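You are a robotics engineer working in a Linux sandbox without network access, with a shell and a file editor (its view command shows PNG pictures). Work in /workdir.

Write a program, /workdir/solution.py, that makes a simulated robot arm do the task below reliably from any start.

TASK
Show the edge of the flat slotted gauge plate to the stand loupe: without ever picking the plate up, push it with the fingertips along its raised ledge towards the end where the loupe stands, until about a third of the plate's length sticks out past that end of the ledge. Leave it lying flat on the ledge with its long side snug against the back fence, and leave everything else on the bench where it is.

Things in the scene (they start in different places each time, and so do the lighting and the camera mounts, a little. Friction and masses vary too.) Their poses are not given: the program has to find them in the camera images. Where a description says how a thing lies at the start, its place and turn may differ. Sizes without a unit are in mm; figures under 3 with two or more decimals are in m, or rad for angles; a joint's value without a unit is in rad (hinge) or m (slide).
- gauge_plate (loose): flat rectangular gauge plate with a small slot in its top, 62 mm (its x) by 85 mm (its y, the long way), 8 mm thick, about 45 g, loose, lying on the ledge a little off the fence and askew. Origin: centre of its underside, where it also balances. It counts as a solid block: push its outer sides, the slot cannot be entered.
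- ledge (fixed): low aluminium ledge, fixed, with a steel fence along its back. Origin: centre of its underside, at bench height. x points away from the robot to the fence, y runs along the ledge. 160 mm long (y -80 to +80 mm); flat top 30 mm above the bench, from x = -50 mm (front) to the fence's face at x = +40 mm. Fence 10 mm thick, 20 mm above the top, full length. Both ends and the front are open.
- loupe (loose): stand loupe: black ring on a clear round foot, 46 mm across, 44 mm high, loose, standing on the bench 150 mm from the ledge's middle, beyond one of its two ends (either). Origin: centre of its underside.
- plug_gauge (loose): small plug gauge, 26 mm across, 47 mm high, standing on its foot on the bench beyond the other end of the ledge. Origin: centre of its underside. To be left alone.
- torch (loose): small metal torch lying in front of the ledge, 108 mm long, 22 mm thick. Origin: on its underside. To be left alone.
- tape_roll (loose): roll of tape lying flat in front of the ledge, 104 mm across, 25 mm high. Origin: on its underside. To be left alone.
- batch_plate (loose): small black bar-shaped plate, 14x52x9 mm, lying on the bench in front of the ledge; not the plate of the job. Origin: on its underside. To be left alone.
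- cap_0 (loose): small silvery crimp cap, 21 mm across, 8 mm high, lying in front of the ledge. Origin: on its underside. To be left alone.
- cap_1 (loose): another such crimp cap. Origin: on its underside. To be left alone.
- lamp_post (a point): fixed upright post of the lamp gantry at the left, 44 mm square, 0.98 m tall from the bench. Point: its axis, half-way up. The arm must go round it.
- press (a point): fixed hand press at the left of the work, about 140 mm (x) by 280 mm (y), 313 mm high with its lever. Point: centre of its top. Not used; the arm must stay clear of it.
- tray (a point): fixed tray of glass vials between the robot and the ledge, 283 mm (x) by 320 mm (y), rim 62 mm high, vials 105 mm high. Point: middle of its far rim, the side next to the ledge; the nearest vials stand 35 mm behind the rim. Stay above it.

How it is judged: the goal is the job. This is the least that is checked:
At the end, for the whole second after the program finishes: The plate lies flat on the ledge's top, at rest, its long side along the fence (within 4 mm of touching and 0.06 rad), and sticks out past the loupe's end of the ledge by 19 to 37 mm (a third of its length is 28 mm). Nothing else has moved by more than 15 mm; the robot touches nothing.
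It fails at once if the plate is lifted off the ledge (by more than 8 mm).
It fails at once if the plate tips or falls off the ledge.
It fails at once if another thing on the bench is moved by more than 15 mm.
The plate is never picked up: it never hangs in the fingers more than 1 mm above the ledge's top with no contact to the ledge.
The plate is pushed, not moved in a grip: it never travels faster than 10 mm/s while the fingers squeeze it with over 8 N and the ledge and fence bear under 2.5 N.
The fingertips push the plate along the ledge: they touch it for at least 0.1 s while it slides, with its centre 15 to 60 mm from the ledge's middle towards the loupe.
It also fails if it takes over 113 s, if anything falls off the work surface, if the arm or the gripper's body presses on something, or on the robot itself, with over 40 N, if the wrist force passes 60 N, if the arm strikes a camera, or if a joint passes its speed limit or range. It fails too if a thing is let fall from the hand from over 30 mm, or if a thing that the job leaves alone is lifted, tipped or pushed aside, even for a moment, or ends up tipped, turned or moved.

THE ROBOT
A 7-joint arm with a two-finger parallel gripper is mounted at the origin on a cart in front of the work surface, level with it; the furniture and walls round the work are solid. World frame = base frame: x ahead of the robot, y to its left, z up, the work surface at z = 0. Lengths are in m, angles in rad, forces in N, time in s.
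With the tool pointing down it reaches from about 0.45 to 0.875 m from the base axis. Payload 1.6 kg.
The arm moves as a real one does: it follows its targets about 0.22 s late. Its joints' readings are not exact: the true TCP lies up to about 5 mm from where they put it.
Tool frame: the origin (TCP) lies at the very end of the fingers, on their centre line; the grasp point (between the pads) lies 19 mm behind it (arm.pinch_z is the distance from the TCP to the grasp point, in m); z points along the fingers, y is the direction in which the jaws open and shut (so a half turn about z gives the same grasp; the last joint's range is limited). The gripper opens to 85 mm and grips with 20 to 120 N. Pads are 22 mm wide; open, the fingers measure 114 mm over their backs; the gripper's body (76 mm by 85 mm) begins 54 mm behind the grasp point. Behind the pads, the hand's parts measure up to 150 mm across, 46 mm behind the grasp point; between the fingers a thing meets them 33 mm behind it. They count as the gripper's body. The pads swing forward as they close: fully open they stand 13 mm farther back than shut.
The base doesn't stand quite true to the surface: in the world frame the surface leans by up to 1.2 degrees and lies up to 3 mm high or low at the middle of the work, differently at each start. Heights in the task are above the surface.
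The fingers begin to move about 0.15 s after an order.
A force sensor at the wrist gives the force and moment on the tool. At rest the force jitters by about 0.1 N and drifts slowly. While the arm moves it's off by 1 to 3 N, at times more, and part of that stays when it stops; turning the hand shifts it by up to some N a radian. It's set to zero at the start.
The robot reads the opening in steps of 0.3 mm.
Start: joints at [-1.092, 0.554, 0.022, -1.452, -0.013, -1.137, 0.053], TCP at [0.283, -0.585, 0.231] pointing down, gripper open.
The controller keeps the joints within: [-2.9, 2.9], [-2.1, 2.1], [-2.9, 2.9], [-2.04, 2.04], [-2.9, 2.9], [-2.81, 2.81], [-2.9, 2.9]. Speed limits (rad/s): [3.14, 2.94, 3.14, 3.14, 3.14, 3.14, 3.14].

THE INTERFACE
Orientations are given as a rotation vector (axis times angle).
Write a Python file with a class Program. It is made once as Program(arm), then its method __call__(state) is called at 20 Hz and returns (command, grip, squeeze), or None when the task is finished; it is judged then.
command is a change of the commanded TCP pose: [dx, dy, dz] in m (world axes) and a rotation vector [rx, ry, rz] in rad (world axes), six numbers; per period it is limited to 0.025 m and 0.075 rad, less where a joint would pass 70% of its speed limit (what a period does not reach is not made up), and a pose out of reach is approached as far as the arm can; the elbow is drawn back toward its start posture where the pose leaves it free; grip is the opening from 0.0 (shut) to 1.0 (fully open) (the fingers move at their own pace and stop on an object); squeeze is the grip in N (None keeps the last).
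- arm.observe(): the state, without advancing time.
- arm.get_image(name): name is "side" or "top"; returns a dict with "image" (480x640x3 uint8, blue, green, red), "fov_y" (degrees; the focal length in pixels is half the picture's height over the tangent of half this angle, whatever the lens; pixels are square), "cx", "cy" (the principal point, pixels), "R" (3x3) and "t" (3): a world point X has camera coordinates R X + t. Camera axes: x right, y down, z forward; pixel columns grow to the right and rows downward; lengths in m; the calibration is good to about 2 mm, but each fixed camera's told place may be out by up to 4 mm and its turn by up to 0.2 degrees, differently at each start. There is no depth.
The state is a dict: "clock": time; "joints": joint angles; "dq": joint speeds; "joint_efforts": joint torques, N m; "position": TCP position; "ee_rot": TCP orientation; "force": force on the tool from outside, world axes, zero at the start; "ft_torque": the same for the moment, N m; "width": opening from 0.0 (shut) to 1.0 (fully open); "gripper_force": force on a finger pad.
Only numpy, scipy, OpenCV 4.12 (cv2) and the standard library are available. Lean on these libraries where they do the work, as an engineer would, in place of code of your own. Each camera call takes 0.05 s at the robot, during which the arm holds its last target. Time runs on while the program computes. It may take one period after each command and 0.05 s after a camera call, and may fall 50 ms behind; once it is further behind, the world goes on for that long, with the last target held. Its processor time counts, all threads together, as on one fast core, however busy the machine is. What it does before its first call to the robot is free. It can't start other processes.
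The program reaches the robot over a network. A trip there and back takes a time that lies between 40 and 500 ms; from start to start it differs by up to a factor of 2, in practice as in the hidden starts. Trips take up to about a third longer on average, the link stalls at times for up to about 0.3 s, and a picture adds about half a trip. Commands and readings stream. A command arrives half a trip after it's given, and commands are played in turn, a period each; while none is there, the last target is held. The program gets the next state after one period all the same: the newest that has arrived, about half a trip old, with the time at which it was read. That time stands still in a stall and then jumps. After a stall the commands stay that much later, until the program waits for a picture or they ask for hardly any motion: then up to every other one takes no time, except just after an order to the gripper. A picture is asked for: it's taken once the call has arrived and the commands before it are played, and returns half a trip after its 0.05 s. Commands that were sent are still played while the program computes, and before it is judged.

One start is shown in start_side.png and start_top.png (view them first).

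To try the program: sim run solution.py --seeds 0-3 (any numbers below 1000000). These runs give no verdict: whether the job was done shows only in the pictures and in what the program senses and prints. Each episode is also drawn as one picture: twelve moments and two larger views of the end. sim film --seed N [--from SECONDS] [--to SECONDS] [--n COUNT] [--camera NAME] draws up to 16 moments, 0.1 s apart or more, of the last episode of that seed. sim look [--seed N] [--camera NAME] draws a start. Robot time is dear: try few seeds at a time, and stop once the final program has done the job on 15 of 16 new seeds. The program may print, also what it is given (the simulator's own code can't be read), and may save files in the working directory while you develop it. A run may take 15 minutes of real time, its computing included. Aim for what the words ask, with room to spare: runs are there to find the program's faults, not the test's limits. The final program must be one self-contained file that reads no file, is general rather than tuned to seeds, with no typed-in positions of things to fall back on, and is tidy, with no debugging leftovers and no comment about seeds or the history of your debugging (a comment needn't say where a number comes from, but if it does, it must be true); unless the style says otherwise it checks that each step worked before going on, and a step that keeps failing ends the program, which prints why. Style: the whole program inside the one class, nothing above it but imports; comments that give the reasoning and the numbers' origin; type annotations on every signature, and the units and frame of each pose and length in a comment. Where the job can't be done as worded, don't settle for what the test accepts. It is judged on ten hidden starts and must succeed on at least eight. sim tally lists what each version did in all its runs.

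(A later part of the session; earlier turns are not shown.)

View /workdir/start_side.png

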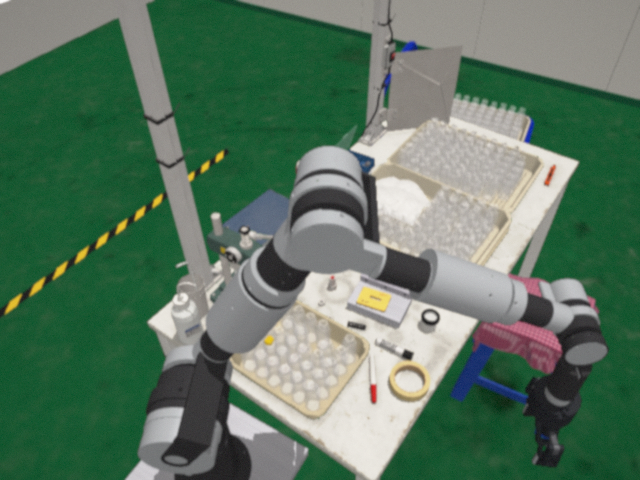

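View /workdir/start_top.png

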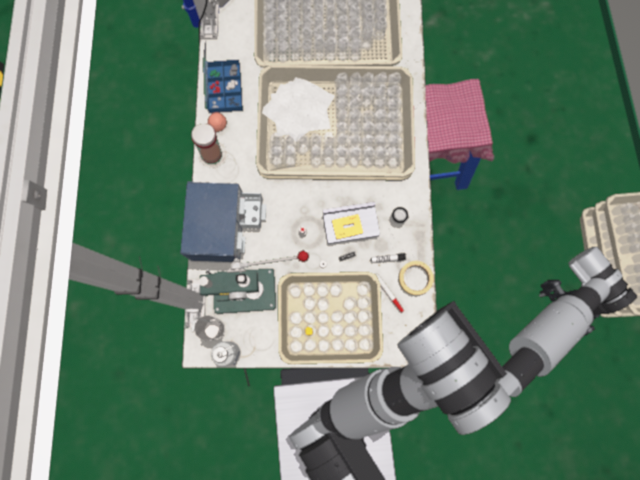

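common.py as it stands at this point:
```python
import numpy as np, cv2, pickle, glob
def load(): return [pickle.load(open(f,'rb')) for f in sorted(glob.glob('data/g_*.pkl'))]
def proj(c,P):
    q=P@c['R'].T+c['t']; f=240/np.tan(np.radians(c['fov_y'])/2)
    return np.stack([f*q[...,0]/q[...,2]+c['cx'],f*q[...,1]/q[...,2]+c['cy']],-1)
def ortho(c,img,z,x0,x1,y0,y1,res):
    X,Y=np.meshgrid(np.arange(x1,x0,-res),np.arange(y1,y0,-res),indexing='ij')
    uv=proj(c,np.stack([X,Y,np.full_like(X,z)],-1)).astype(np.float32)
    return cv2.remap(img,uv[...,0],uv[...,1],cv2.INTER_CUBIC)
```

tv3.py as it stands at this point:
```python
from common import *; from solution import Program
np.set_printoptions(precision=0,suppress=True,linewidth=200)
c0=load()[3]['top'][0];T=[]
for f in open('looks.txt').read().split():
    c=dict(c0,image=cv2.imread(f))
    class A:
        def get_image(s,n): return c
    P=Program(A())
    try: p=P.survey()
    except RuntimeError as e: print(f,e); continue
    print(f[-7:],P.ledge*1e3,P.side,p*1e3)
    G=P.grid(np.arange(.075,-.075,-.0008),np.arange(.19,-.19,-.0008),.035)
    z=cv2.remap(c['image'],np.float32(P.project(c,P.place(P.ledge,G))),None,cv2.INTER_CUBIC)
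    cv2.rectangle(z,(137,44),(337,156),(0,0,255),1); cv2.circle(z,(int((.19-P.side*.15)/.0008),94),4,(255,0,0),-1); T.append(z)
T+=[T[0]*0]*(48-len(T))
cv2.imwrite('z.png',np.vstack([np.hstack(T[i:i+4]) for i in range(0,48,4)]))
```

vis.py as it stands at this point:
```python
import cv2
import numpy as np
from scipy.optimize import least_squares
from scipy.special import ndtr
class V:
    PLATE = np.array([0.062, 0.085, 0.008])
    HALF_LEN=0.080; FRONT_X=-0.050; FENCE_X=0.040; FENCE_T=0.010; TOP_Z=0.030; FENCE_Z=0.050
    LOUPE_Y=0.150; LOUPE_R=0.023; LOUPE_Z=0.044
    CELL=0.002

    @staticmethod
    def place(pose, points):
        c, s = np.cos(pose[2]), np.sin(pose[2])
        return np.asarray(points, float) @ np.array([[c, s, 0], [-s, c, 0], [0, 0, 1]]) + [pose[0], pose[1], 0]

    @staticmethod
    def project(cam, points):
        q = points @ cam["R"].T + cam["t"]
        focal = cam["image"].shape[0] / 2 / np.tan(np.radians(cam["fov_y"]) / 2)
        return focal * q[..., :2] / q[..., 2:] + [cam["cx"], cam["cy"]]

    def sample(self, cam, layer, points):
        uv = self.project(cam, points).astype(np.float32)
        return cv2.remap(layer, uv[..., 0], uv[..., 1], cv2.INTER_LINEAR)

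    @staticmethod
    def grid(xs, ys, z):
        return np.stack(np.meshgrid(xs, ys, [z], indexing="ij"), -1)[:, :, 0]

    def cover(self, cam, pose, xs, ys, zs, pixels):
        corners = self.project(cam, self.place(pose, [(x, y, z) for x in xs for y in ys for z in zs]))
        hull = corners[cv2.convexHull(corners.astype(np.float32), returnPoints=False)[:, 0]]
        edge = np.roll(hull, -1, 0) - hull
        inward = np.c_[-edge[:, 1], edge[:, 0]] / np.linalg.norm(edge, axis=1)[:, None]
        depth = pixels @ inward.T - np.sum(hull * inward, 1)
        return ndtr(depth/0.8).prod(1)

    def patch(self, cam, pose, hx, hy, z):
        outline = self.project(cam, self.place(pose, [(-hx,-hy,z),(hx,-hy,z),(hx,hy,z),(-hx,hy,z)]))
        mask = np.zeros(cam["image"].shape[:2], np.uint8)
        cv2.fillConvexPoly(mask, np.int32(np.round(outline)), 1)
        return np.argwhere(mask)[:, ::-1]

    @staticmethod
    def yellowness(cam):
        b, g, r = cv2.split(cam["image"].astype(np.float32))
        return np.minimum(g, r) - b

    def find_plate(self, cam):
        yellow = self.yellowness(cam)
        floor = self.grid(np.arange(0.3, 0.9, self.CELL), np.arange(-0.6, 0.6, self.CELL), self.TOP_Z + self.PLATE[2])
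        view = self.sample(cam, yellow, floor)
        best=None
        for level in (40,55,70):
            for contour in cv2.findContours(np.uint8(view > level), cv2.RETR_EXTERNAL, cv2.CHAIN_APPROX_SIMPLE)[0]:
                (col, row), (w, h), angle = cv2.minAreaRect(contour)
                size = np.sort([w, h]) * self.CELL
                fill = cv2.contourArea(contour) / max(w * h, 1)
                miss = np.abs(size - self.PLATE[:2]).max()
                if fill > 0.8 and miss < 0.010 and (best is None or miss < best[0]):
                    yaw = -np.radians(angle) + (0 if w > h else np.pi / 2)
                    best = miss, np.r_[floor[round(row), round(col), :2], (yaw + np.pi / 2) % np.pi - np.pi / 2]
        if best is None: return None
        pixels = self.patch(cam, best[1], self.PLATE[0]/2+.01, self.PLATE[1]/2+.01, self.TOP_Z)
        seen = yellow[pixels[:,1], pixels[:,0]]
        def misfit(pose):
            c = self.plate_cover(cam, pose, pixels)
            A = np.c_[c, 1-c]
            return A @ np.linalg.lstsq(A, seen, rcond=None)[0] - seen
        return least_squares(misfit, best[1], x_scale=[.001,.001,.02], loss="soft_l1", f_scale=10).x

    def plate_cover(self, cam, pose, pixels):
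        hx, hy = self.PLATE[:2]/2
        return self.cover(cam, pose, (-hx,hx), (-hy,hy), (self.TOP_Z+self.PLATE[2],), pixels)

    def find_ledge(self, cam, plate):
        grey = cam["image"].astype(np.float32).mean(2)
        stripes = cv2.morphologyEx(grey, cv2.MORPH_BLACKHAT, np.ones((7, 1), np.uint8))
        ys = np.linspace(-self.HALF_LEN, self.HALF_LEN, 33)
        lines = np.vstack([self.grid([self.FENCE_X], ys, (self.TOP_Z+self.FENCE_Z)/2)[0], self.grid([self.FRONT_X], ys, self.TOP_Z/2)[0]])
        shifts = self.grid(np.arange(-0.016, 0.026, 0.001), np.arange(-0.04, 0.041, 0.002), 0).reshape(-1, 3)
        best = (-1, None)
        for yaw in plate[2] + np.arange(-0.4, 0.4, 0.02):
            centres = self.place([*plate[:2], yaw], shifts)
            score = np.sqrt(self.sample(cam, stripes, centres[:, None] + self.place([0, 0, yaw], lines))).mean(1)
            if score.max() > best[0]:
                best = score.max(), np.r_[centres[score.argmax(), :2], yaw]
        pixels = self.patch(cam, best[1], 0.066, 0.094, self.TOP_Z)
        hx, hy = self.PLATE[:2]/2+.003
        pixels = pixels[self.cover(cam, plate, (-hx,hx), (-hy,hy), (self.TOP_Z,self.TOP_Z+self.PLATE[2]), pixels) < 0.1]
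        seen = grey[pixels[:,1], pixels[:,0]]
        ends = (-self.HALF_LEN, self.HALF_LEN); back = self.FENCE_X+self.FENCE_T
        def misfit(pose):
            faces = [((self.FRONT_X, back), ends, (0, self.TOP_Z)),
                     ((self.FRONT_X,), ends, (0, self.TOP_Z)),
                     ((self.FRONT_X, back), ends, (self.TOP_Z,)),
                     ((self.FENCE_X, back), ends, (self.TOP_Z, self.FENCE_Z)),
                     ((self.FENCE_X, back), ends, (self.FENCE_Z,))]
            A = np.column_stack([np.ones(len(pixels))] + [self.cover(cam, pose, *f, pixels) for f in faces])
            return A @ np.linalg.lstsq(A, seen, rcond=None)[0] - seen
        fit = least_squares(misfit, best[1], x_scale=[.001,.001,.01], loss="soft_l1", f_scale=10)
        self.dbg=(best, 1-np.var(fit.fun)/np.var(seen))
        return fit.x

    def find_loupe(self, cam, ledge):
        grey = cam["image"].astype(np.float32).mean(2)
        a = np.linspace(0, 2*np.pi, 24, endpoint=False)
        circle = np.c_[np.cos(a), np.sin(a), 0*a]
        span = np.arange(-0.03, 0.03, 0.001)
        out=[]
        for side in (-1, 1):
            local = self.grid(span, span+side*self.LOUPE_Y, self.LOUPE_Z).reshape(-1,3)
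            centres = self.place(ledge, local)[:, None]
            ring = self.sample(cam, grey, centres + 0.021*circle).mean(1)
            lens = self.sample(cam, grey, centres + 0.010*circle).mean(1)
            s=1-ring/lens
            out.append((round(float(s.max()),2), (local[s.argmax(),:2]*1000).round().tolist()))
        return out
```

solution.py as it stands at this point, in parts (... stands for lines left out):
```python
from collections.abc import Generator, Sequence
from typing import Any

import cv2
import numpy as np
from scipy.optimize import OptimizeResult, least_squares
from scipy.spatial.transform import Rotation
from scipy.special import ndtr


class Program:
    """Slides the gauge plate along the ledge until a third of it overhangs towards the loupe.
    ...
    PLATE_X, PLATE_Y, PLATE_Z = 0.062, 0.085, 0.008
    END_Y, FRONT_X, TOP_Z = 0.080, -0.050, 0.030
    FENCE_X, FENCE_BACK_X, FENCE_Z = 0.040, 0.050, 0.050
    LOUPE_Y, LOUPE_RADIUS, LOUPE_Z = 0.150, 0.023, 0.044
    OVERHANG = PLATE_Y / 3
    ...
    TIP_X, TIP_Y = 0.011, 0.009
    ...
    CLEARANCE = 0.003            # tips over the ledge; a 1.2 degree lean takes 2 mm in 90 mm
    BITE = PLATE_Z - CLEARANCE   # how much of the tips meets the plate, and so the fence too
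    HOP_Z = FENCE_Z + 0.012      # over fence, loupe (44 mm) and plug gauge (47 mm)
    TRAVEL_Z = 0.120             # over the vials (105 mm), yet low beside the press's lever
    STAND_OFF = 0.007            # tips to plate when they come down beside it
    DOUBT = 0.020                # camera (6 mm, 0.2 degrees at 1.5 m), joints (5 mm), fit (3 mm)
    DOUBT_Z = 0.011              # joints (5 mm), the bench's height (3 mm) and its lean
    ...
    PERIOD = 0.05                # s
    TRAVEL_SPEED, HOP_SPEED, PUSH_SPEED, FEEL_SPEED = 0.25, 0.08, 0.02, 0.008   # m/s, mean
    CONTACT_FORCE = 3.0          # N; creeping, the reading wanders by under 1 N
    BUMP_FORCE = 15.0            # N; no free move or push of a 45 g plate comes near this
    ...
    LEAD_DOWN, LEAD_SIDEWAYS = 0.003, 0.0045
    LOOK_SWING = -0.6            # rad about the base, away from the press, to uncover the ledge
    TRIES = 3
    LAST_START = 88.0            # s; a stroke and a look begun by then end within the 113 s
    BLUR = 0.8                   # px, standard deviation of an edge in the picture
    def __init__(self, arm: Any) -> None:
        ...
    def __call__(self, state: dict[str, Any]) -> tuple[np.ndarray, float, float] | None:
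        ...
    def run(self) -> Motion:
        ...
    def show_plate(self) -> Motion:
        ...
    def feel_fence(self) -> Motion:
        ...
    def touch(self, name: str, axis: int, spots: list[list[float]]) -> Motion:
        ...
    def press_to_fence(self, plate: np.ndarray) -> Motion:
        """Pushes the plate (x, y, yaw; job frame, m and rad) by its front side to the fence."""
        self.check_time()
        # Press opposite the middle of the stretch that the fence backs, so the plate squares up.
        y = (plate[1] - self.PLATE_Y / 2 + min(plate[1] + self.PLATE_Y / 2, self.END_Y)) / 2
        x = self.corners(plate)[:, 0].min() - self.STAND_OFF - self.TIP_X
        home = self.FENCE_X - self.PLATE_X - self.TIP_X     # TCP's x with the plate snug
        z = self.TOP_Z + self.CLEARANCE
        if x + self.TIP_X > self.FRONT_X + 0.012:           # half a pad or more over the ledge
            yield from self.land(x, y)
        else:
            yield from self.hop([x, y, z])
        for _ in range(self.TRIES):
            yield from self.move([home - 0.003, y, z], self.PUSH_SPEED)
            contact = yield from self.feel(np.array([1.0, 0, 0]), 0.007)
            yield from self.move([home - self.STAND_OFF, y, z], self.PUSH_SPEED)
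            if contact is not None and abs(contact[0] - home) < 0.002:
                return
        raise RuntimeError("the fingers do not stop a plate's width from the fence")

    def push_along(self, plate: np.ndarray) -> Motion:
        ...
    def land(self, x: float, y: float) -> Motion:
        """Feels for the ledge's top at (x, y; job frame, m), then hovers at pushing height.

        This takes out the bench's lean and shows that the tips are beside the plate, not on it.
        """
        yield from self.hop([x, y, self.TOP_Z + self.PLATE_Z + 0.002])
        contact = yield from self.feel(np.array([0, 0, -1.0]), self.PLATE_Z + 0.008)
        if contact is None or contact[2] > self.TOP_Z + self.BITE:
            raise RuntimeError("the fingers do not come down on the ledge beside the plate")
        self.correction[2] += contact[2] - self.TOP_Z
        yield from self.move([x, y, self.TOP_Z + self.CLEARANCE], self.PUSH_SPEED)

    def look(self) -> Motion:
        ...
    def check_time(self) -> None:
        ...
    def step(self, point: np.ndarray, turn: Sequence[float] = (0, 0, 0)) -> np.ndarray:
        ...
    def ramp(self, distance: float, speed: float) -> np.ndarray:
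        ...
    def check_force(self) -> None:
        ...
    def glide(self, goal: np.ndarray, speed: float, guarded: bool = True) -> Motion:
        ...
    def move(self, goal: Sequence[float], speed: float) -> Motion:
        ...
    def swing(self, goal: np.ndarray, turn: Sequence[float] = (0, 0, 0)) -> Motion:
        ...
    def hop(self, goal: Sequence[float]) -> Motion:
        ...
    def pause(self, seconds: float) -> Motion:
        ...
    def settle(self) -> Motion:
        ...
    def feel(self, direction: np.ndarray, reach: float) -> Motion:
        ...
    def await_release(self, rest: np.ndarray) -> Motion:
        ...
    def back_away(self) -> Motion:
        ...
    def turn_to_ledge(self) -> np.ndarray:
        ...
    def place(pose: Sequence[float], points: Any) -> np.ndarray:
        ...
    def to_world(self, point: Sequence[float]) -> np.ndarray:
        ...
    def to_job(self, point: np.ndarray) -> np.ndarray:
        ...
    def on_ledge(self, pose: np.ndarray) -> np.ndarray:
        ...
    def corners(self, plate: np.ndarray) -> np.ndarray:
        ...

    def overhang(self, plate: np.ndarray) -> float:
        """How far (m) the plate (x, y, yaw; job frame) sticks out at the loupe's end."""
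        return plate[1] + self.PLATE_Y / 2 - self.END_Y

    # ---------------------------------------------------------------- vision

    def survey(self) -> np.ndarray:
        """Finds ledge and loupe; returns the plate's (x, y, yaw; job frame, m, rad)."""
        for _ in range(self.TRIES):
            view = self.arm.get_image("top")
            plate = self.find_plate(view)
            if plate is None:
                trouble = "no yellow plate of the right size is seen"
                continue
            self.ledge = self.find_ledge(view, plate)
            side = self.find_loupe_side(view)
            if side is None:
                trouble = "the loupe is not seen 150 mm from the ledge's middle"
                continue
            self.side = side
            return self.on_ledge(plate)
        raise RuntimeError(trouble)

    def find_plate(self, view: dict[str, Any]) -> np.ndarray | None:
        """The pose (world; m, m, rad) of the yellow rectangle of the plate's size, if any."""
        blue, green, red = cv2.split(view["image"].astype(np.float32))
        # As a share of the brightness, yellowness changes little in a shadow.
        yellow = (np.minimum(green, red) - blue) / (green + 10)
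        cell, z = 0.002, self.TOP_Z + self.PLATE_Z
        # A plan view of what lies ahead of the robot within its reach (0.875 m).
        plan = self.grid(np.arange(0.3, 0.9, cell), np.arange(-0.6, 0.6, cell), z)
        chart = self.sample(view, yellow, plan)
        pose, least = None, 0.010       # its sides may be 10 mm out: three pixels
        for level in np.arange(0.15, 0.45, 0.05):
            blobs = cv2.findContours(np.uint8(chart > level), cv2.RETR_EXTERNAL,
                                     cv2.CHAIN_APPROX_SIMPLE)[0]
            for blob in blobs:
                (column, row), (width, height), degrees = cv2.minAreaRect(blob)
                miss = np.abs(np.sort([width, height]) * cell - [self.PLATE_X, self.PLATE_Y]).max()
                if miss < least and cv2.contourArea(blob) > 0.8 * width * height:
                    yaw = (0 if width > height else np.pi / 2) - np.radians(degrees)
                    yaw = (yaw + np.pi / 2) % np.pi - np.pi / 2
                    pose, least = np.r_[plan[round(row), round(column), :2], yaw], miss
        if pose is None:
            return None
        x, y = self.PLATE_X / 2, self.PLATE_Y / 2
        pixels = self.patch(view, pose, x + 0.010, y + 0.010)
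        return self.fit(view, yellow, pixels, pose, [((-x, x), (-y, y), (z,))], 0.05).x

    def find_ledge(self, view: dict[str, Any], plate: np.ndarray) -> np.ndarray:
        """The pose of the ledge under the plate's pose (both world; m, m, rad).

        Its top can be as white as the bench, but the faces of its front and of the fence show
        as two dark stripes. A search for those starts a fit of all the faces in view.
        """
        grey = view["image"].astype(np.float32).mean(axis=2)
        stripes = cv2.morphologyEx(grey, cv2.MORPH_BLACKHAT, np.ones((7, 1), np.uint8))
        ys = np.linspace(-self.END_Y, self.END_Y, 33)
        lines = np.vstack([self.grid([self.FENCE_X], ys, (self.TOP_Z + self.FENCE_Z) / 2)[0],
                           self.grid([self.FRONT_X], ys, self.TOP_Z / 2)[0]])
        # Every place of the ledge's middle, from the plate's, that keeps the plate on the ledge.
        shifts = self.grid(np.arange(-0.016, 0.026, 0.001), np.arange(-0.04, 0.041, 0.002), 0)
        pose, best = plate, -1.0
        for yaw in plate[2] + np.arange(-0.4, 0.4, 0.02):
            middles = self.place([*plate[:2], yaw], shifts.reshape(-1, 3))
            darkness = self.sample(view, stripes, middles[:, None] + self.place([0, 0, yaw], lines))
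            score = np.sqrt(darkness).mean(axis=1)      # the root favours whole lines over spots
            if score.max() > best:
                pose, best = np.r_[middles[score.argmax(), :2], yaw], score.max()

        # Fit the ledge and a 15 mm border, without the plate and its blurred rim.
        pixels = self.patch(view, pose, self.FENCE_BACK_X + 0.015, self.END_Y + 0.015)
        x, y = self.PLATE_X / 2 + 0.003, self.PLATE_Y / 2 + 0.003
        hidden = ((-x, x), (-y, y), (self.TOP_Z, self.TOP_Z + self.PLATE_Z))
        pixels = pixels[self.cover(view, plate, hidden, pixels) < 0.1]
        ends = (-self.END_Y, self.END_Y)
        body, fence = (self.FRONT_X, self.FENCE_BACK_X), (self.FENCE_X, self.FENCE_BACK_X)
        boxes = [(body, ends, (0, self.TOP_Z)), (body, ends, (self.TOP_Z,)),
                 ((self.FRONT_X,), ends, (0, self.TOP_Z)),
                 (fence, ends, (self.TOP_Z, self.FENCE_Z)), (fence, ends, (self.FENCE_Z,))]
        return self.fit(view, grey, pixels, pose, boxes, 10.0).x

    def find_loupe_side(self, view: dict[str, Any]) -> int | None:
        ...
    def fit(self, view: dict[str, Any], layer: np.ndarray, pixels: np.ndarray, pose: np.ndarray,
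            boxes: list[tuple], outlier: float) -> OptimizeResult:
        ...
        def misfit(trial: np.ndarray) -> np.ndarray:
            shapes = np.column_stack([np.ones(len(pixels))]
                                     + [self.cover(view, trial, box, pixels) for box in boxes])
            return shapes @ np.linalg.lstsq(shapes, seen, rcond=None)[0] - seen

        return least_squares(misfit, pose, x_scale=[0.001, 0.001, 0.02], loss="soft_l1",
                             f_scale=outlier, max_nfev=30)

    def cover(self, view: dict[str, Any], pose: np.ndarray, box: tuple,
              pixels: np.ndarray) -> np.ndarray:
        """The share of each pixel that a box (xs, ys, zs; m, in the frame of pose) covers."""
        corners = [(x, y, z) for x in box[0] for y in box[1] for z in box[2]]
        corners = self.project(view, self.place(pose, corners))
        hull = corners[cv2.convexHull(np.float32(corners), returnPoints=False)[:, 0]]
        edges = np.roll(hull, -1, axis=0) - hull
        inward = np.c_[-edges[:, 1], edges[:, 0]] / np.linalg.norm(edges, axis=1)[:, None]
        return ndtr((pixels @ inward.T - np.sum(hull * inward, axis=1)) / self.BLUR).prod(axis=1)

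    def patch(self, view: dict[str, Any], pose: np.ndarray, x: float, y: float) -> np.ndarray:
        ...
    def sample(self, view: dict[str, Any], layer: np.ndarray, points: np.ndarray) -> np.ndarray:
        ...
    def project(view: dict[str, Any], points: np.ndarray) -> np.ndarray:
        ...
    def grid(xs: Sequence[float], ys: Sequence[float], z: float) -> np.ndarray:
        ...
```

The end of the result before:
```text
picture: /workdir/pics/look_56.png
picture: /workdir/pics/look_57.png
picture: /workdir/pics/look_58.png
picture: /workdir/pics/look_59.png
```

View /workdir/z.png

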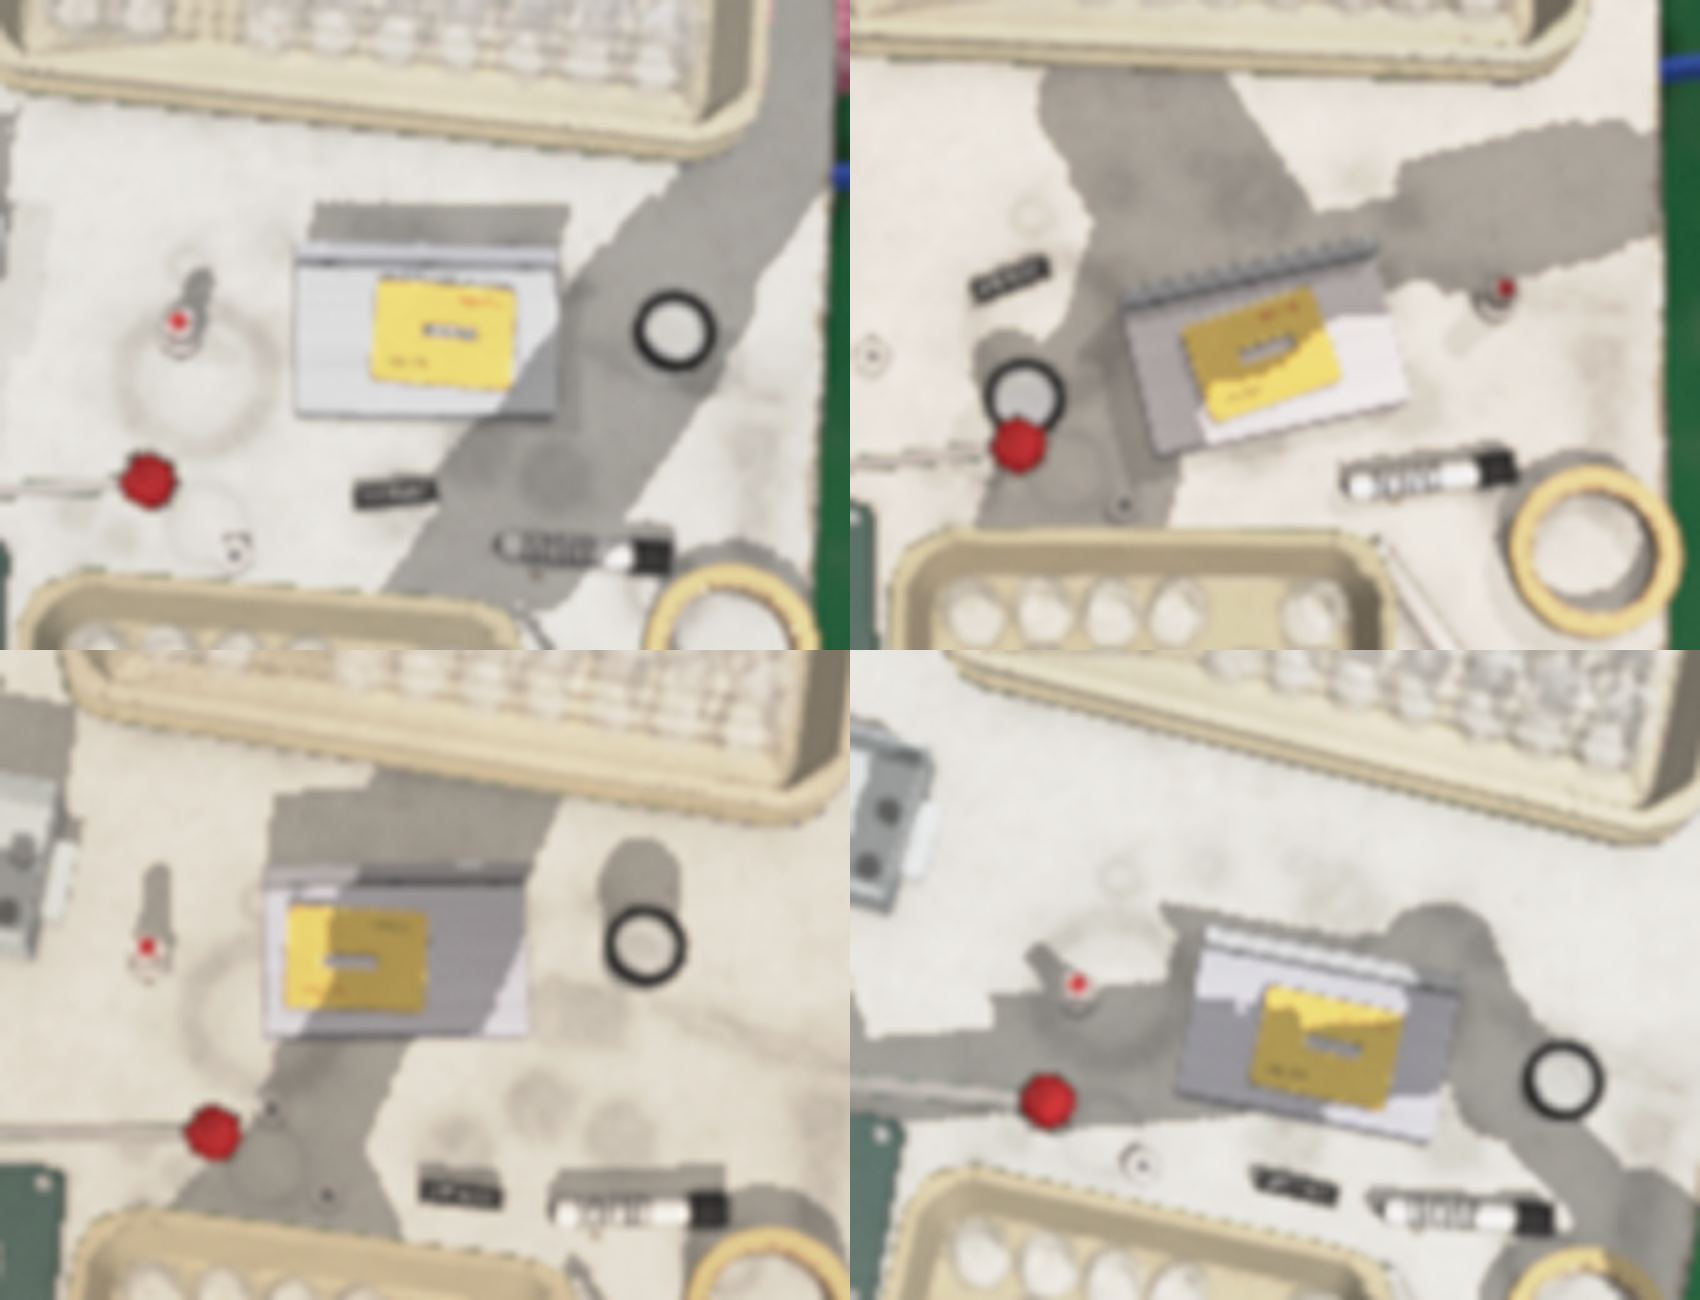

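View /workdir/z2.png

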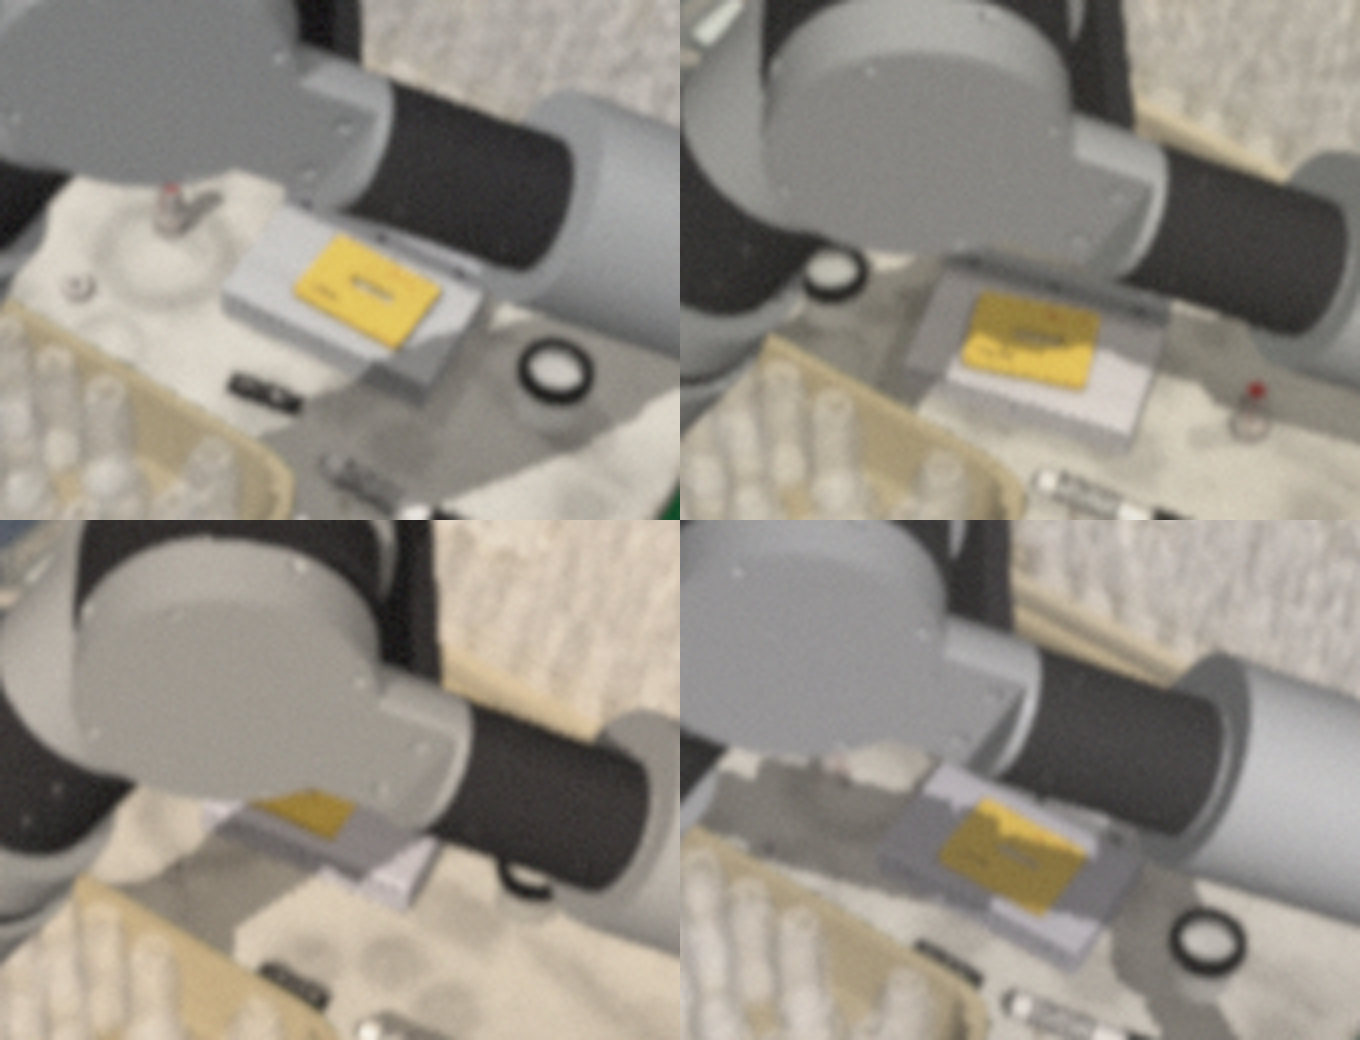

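```bash
cd /workdir; cp solution.py v1.py; for s in $(seq 148 219); do sim look --seed $s --camera top; done | awk '{print $2}' >> looks.txt
python3 - <<'E'
s=open('solution.py').read()
a=s.index("    def survey("); b=s.index("    def find_plate(")
s=s[:a]+'''    def survey(self) -> np.ndarray:
        """Finds loupe and ledge; returns the plate's (x, y, yaw; job frame, m, rad)."""
        for _ in range(self.TRIES):
            view = self.arm.get_image("top")
            plate = self.find_plate(view)
            loupe = None if plate is None else self.find_loupe(view, plate)
            if loupe is not None:
                break
        else:
            raise RuntimeError("the plate is not seen" if plate is None else "the loupe is not seen")
        self.side = 1 if loupe[1] > plate[1] else -1
        self.ledge = self.find_ledge(view, plate, loupe)
        plate = self.on_ledge(plate)
        x, y, _ = self.corners(plate).T
        if x.min() < self.FRONT_X - 0.010 or x.max() > self.FENCE_X + 0.005 or -y.min() > self.END_Y:
            raise RuntimeError("the plate is not seen lying on the ledge")
        return plate

'''+s[b:]
s=s.replace('''        return self.fit(view, yellow, pixels, pose, [((-x, x), (-y, y), (z,))], 0.05).x
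''','''        seen = yellow[pixels[:, 1], pixels[:, 0]]

        # A pixel spans 3 mm, so the whole blurred outline is fitted. The robust loss
        # discounts the slot and the print.
        def misfit(trial: np.ndarray) -> np.ndarray:
            inside = self.cover(view, trial, ((-x, x), (-y, y), (z,)), pixels)
            return self.unexplained(np.c_[inside, 1 - inside], seen)

        return least_squares(misfit, pose, x_scale=[0.001, 0.001, 0.02], loss="soft_l1",
                             f_scale=0.05, max_nfev=30).x
''')
a=s.index("    def find_ledge("); b=s.index("    def cover(")
s=s[:a]+'''    def find_loupe(self, view: dict[str, Any], plate: np.ndarray) -> np.ndarray | None:
        """The centre (x, y; world, m) of a black ring round a bright lens, if there is one.

        It is sought beyond both ends of the plate, whose pose (world; m, m, rad) is given.
        """
        grey = view["image"].astype(np.float32).mean(axis=2)
        angles = np.linspace(0, 2 * np.pi, 24, endpoint=False)
        circle = np.c_[np.cos(angles), np.sin(angles), np.zeros(24)]
        # The plate can lie up to about 40 mm off the ledge's middle, and askew.
        ys = self.LOUPE_Y + np.arange(-0.040, 0.040, 0.001)
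        spots = self.grid(np.arange(-0.05, 0.06, 0.001), np.r_[-ys, ys], self.LOUPE_Z)
        centres = self.place(plate, spots.reshape(-1, 1, 3))
        ring, lens = (self.sample(view, grey, centres + radius * circle).mean(axis=1)
                      for radius in (self.LOUPE_RADIUS - 0.002, self.LOUPE_RADIUS / 2))
        contrast = 1 - ring / (lens + 1)
        self.dbg = contrast.max(), contrast[np.linalg.norm(centres[:,0]-centres[contrast.argmax(),0],axis=1)>.04].max()
        if contrast.max() < 0.35:
            return None
        return centres[contrast > contrast.max() - 0.05, 0, :2].mean(axis=0)

    def find_ledge(self, view: dict[str, Any], plate: np.ndarray, loupe: np.ndarray) -> np.ndarray:
        """The ledge's pose from the plate's pose and the loupe's centre (all world; m, rad).

        The ledge can be as white as the bench, or crossed by the arm's shadow. So its faces are
        fitted to the steps between neighbouring pixels, which a shadow spoils only at its rim,
        in tint as well as brightness, and the loupe serves as an anchor.
        """
        blue, green, red = cv2.split(np.log(view["image"].astype(np.float32) + 10))
        layers = np.dstack([blue + green + red, blue - red, blue + red - 2 * green])

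        def anchored(yaw: float) -> np.ndarray:
            return np.r_[self.place([*loupe, yaw], [0, -self.side * self.LOUPE_Y, 0])[:2], yaw]

        # The ledge runs roughly along the line from plate to loupe. Take it with a 25 mm
        # border, but without the plate and its blurred rim.
        dx, dy = self.side * (loupe - plate[:2])
        rough = np.arctan2(-dx, dy)
        pixels = self.patch(view, anchored(rough), self.FENCE_BACK_X + 0.025, self.END_Y + 0.015)
        x, y = self.PLATE_X / 2 + 0.005, self.PLATE_Y / 2 + 0.005
        hidden = ((-x, x), (-y, y), (self.TOP_Z, self.TOP_Z + self.PLATE_Z))
        pixels = pixels[self.cover(view, plate, hidden, pixels) < 0.1]
        pixels = np.vstack([pixels, pixels + [1, 0], pixels + [0, 1]])

        def steps(values: np.ndarray) -> np.ndarray:
            here, right, below = np.split(values, 3)
            return np.vstack([right - here, below - here])

        seen = steps(layers[pixels[:, 1], pixels[:, 0]])
        seen /= seen.std(axis=0) + 0.005    # each layer counts alike, unless it is only noise
        ends = (-self.END_Y, self.END_Y)
        body, fence = (self.FRONT_X, self.FENCE_BACK_X), (self.FENCE_X, self.FENCE_BACK_X)
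        boxes = [(body, ends, (0, self.TOP_Z)), (body, ends, (self.TOP_Z,)),
                 ((self.FRONT_X,), ends, (0, self.TOP_Z)),
                 (fence, ends, (self.TOP_Z, self.FENCE_Z)), (fence, ends, (self.FENCE_Z,))]

        def misfit(trial: np.ndarray) -> np.ndarray:
            shapes = np.column_stack([self.cover(view, trial, box, pixels) for box in boxes])
            return self.unexplained(steps(shapes), seen).ravel()

        pose = min((anchored(yaw) for yaw in rough + np.arange(-0.15, 0.15, 0.01)),
                   key=lambda trial: np.sum(misfit(trial) ** 2))
        leeway = np.array([0.004, 0.004, 0.04])
        return least_squares(misfit, pose, bounds=(pose - leeway, pose + leeway), x_scale=leeway,
                             max_nfev=15).x

    @staticmethod
    def unexplained(shapes: np.ndarray, seen: np.ndarray) -> np.ndarray:
        """What is left of seen when each shape (a column) is given the shade that fits best."""
        return seen - shapes @ np.linalg.lstsq(shapes, seen, rcond=None)[0]

'''+s[b:]
s=s.replace("import OptimizeResult, least_squares","import least_squares")
open('solution.py','w').write(s)
E
cat > tv3.py <<'E'
from common import *; import sys,importlib,time
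Program=importlib.import_module(sys.argv[1]).Program
np.set_printoptions(precision=1,suppress=True,linewidth=200)
D=load();c0=D[3]['top'][0];T=[];E=[];dbg=[];tt=0
V=[(f[-8:],dict(c0,image=cv2.imread(f))) for f in open('looks.txt').read().split()]+[(f'g{i}',d['top'][0]) for i,d in enumerate(D)]
for f,c in V:
    class A:
        def get_image(s,n): return c
    P=Program(A()); t=time.process_time()
    try: p=P.survey()
    except RuntimeError as e: print(f,e,getattr(P,'dbg',0)); continue
    tt=max(tt,time.process_time()-t)
    dbg.append(getattr(P,'dbg',(0,0)))
    im=c['image'].astype(np.float32); red=(im[...,2]-im[...,1])/(im[...,1]+10)
    sp=np.arange(-.012,.012,.0005)
    G=P.grid(sp,sp-P.side*.15,.047); r=P.sample(c,red,P.place(P.ledge,G)); pl=G[r>.7*r.max()].mean(0)
    a=np.linspace(0,2*np.pi,24,endpoint=False); ci=np.c_[np.cos(a),np.sin(a),0*a]
    G=P.grid(sp,sp+P.side*.15,.043).reshape(-1,1,3); r=P.sample(c,im.mean(2),P.place(P.ledge,G)+.021*ci).mean(1); lo=G[r<r.min()+3,0].mean(0)
    e=np.r_[(lo+pl)[:2]/2*1e3,(lo-pl)[0]/(lo-pl)[1]*-1e3]; E.append(e)
    if abs(e[0])>2.5 or abs(e[1])>2.5 or abs(e[2])>15 or f in('k_14.png','k_40.png','k_19.png','k_25.png'):
        print(f,e,p*1e3)
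        G=P.grid(np.arange(.075,-.075,-.0008),np.arange(.19,-.19,-.0008),.03)
        z=cv2.remap(c['image'],np.float32(P.project(c,P.place(P.ledge,G))),None,cv2.INTER_CUBIC)
        cv2.rectangle(z,(137,44),(337,156),(0,0,255),1); cv2.putText(z,f,(0,15),0,.5,(255,0,0)); T.append(z)
E=np.array(E);print(len(E),'of',len(V),E.mean(0),E.std(0),abs(E).max(0),'cpu',tt,'ring min/other max',np.min(dbg,0)[0],np.max(dbg,0)[1])
T+=[T[0]*0]*(-len(T)%4)
cv2.imwrite('z.png',np.vstack([np.hstack(T[i:i+4]) for i in range(0,len(T),4)]))
E
export OMP_NUM_THREADS=1; python3 tv3.py v1 | tail -40; echo; python3 tv3.py solution
```

View /workdir/z.png

```text
k_14.png the loupe is not seen 150 mm from the ledge's middle 0
k_19.png [ -1.9   5.9 -30. ] [ -7.6 -30.4  82.6]
k_24.png [-0.8 -2.6 -1.7] [-8.7  0.6  6. ]
k_25.png [  4.4  -0.1 -44.8] [ 1.5  5.2 92.3]
k_31.png [ 0.2 -2.6  6.7] [-11.1   6.  -51.5]
k_38.png [ -1.2  -2.8 -10.5] [-6.5  4.4  3.8]
k_40.png the loupe is not seen 150 mm from the ledge's middle 0
k_48.png [ 3.3 -1.2  3.7] [ -3.2   0.3 -18.6]
k_49.png [ 1.6 -2.6  3.1] [-3.8  3.2 66. ]
k_54.png [ 2.6 -3.4 25.8] [ -0.2 -12.7  92.4]
k_55.png [-0.5 -2.9  2.9] [-5.8 -8.5 47.4]
k_63.png [ 8.8 -1.3 -0.1] [-11.3  -8.8 284.9]
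k_66.png [ -1.5  -2.  -15.6] [ -9.6  -1.5 -75.4]
k_68.png [-0.9 -3.7 -4.1] [-11.3  -2.8 -58.2]
k_74.png [ 6.  -1.1 15.7] [-6.7 -0.6 50.9]
k_75.png [ 3.3 -0.9  5.8] [-7.4  1.9  1. ]
k_91.png [-1.3 -3.7 16.5] [ -6.8 -13.4  99.2]
k_96.png the loupe is not seen 150 mm from the ledge's middle 0
k_99.png the loupe is not seen 150 mm from the ledge's middle 0
_117.png the loupe is not seen 150 mm from the ledge's middle 0
_127.png [ 1.4 -2.8 -6.8] [ -7.   14.9 -14.6]
_131.png the loupe is not seen 150 mm from the ledge's middle 0
g4 [-1.3  2.6 -7.2] [ -8.2  -8.9 108.8]
126 of 132 [-0.3 -0.7 -0.3] [1.5 1.2 7.7] [ 8.8  5.9 44.8] cpu 0.5420329889999991 ring min/other max 0 0

k_14.png [-0.6  1.1  1.1] [-4.1  9.8 66.3]
k_19.png [-1.4  0.9 -9.8] [ -7.6 -25.2  62.6]
k_25.png [-2.2  0.3 -3.7] [-9.7  5.9 17.8]
k_40.png [-0.4 -1.   3.6] [ -5.5   2.6 109. ]
k_55.png [-1.1 -2.5  5. ] [-6.5 -8.2 49.3]
k_66.png [ -1.8  -1.9 -15.2] [ -9.9  -1.5 -75. ]
k_85.png the loupe is not seen (np.float32(0.3093971), np.float32(0.14962846))
_131.png the loupe is not seen (np.float32(0.27480584), np.float32(0.2370668))
130 of 132 [-1.  -0.3 -0. ] [0.6 0.7 4.6] [ 2.4  2.5 15.2] cpu 0.42385423900000063 ring min/other max 0.3520047 0.3231418
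```

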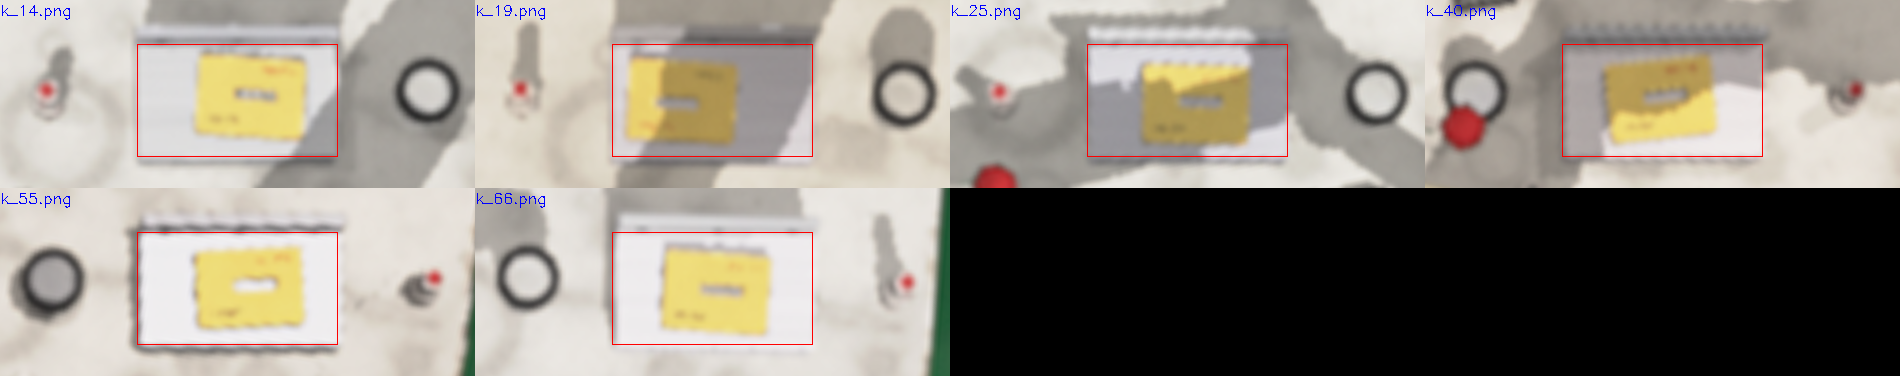

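```bash
cd /workdir; cat >> tv3.py <<'E'
E
sed -i 's/^    dbg.append/    PP.append(p*1e3); dbg.append/; s/T=\[\];E=\[\]/PP=[];T=[];E=[]/' tv3.py; echo "PP=np.array(PP);print(np.sort(PP,0)[[0,1,2,3,4,-3,-2,-1]]);print(np.sort(np.array(dbg)[:,0])[:8]*100)" >> tv3.py; OMP_NUM_THREADS=1 python3 tv3.py solution | tail -10; python3 -c "
import cv2,numpy as np
T=[cv2.resize(cv2.imread(f'pics/look_{i}.png')[160:290,270:440],None,fx=5,fy=5,interpolation=cv2.INTER_CUBIC) for i in (85,131)]
cv2.imwrite('z.png',np.hstack(T))"
```

View /workdir/z.png

```text
130 of 132 [-1.  -0.3 -0. ] [0.6 0.7 4.6] [ 2.4  2.5 15.2] cpu 0.45128835199999884 ring min/other max 0.3520047 0.3231418
[[ -14.6  -25.2 -123.4]
 [ -14.3  -15.4 -118.3]
 [ -13.9  -13.4 -115.8]
 [ -13.9  -13.1 -113.7]
 [ -13.9  -12.2 -113.2]
 [  -2.9   13.8  158.2]
 [  -1.2   15.2  174.3]
 [   0.9   17.7  189.4]]
[35.2 42.9 43.  43.2 43.9 44.2 44.6 44.9]
```

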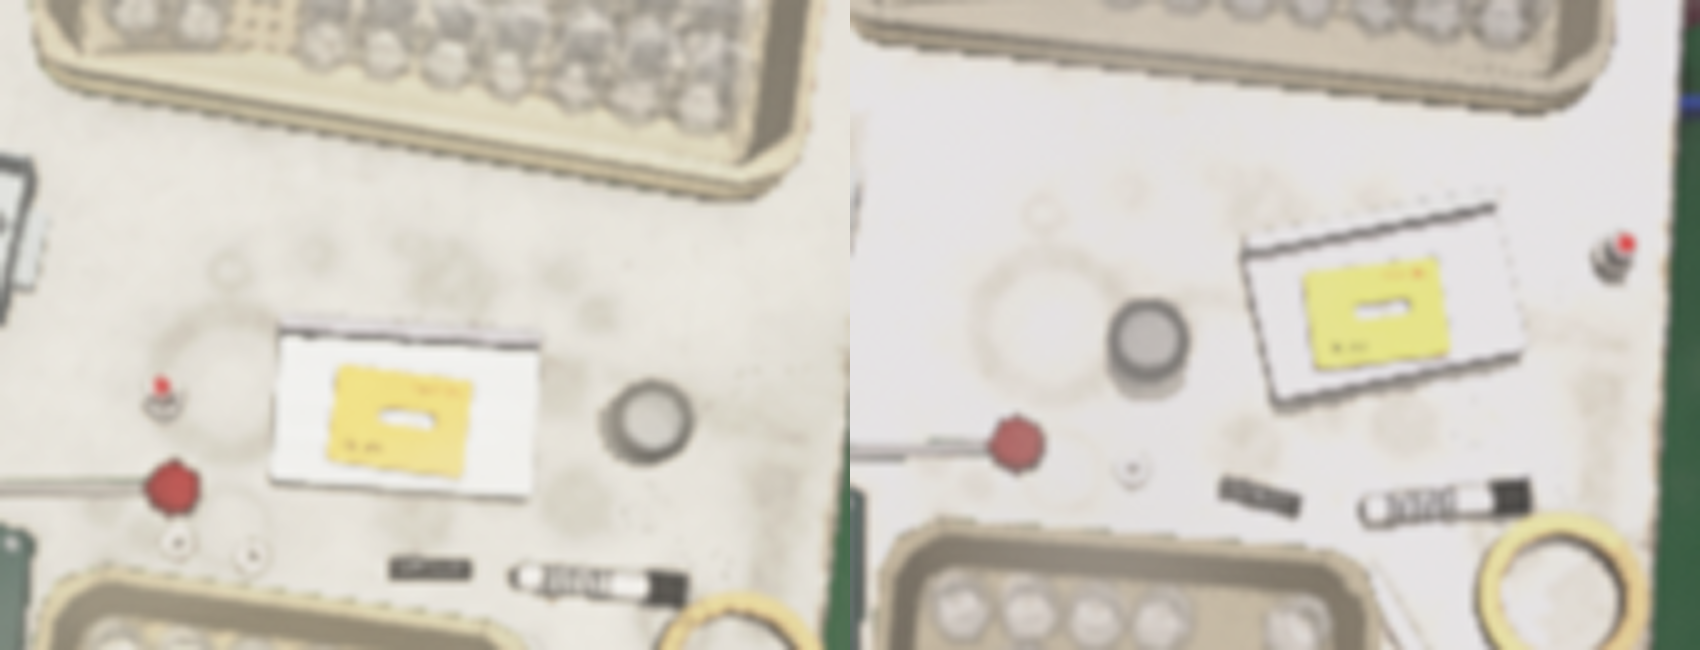

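```bash
cd /workdir; python3 - <<'E'
s=open('solution.py').read()
def rep(a,b):
    global s
    assert s.count(a)==1,a
    s=s.replace(a,b)
rep("""        ring, lens = (self.sample(view, grey, centres + radius * circle).mean(axis=1)
                      for radius in (self.LOUPE_RADIUS - 0.002, self.LOUPE_RADIUS / 2))
        contrast = 1 - ring / (lens + 1)
""","""        lens, ring, around = (self.sample(view, grey, centres + (self.LOUPE_RADIUS + out) * circle)
                              for out in (-0.011, -0.002, 0.007))
        # Glare can turn the ring grey, but all round it stays darker than lens and bench.
        contrast = np.mean(1 - ring / (np.minimum(lens, around) + 1), axis=1)
""")
rep("contrast.max() < 0.35","contrast.max() < 0.12")
rep("contrast > contrast.max() - 0.05","contrast > 0.9 * contrast.max()")
rep("""        if x + self.TIP_X > self.FRONT_X + 0.012:           # half a pad or more over the ledge
            yield from self.land(x, y)
        else:
            yield from self.hop([x, y, z])
""","""        yield from self.land(x, y)
""")
rep('''        """Feels for the ledge's top at (x, y; job frame, m), then hovers at pushing height.

        This takes out the bench's lean and shows that the tips are beside the plate, not on it.
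        """
''','''        """Brings the tips down to pushing height at (x, y; job frame, m).

        Where the ledge is under them they feel for it first. That takes out the bench's lean
        and shows that they are beside the plate, not on it.
        """
        if x < self.FRONT_X or y < -self.END_Y + 0.002:
            yield from self.hop([x, y, self.TOP_Z + self.CLEARANCE])
            yield from self.settle()
            return
''')
open('solution.py','w').write(s)
E
OMP_NUM_THREADS=1 python3 tv3.py solution
```

```text
k_14.png [-0.6  1.1  1.1] [-4.1  9.8 66.3]
k_19.png [-1.4  0.9 -9.8] [ -7.6 -25.2  62.6]
k_25.png [-2.2  0.3 -3.7] [-9.7  5.9 17.8]
k_40.png [-0.4 -1.   3.6] [ -5.5   2.6 109. ]
k_55.png [-1.1 -2.5  4.6] [-6.5 -8.2 49.3]
k_66.png [ -1.8  -1.9 -15.2] [ -9.9  -1.5 -75. ]
132 of 132 [-1.  -0.3 -0. ] [0.6 0.7 4.6] [ 2.3  2.5 15.2] cpu 0.4562723890000022 ring min/other max 0.25731286 0.087504745
[[ -14.6  -25.2 -123.4]
 [ -14.3  -15.4 -118.3]
 [ -13.9  -13.4 -115.8]
 [ -13.9  -13.1 -113.7]
 [ -13.9  -12.2 -113.3]
 [  -2.9   13.8  158.2]
 [  -1.2   15.2  174.3]
 [   0.9   17.7  189.4]]
[25.7 28.6 29.6 37.9 39.6 40.2 40.5 40.7]
```

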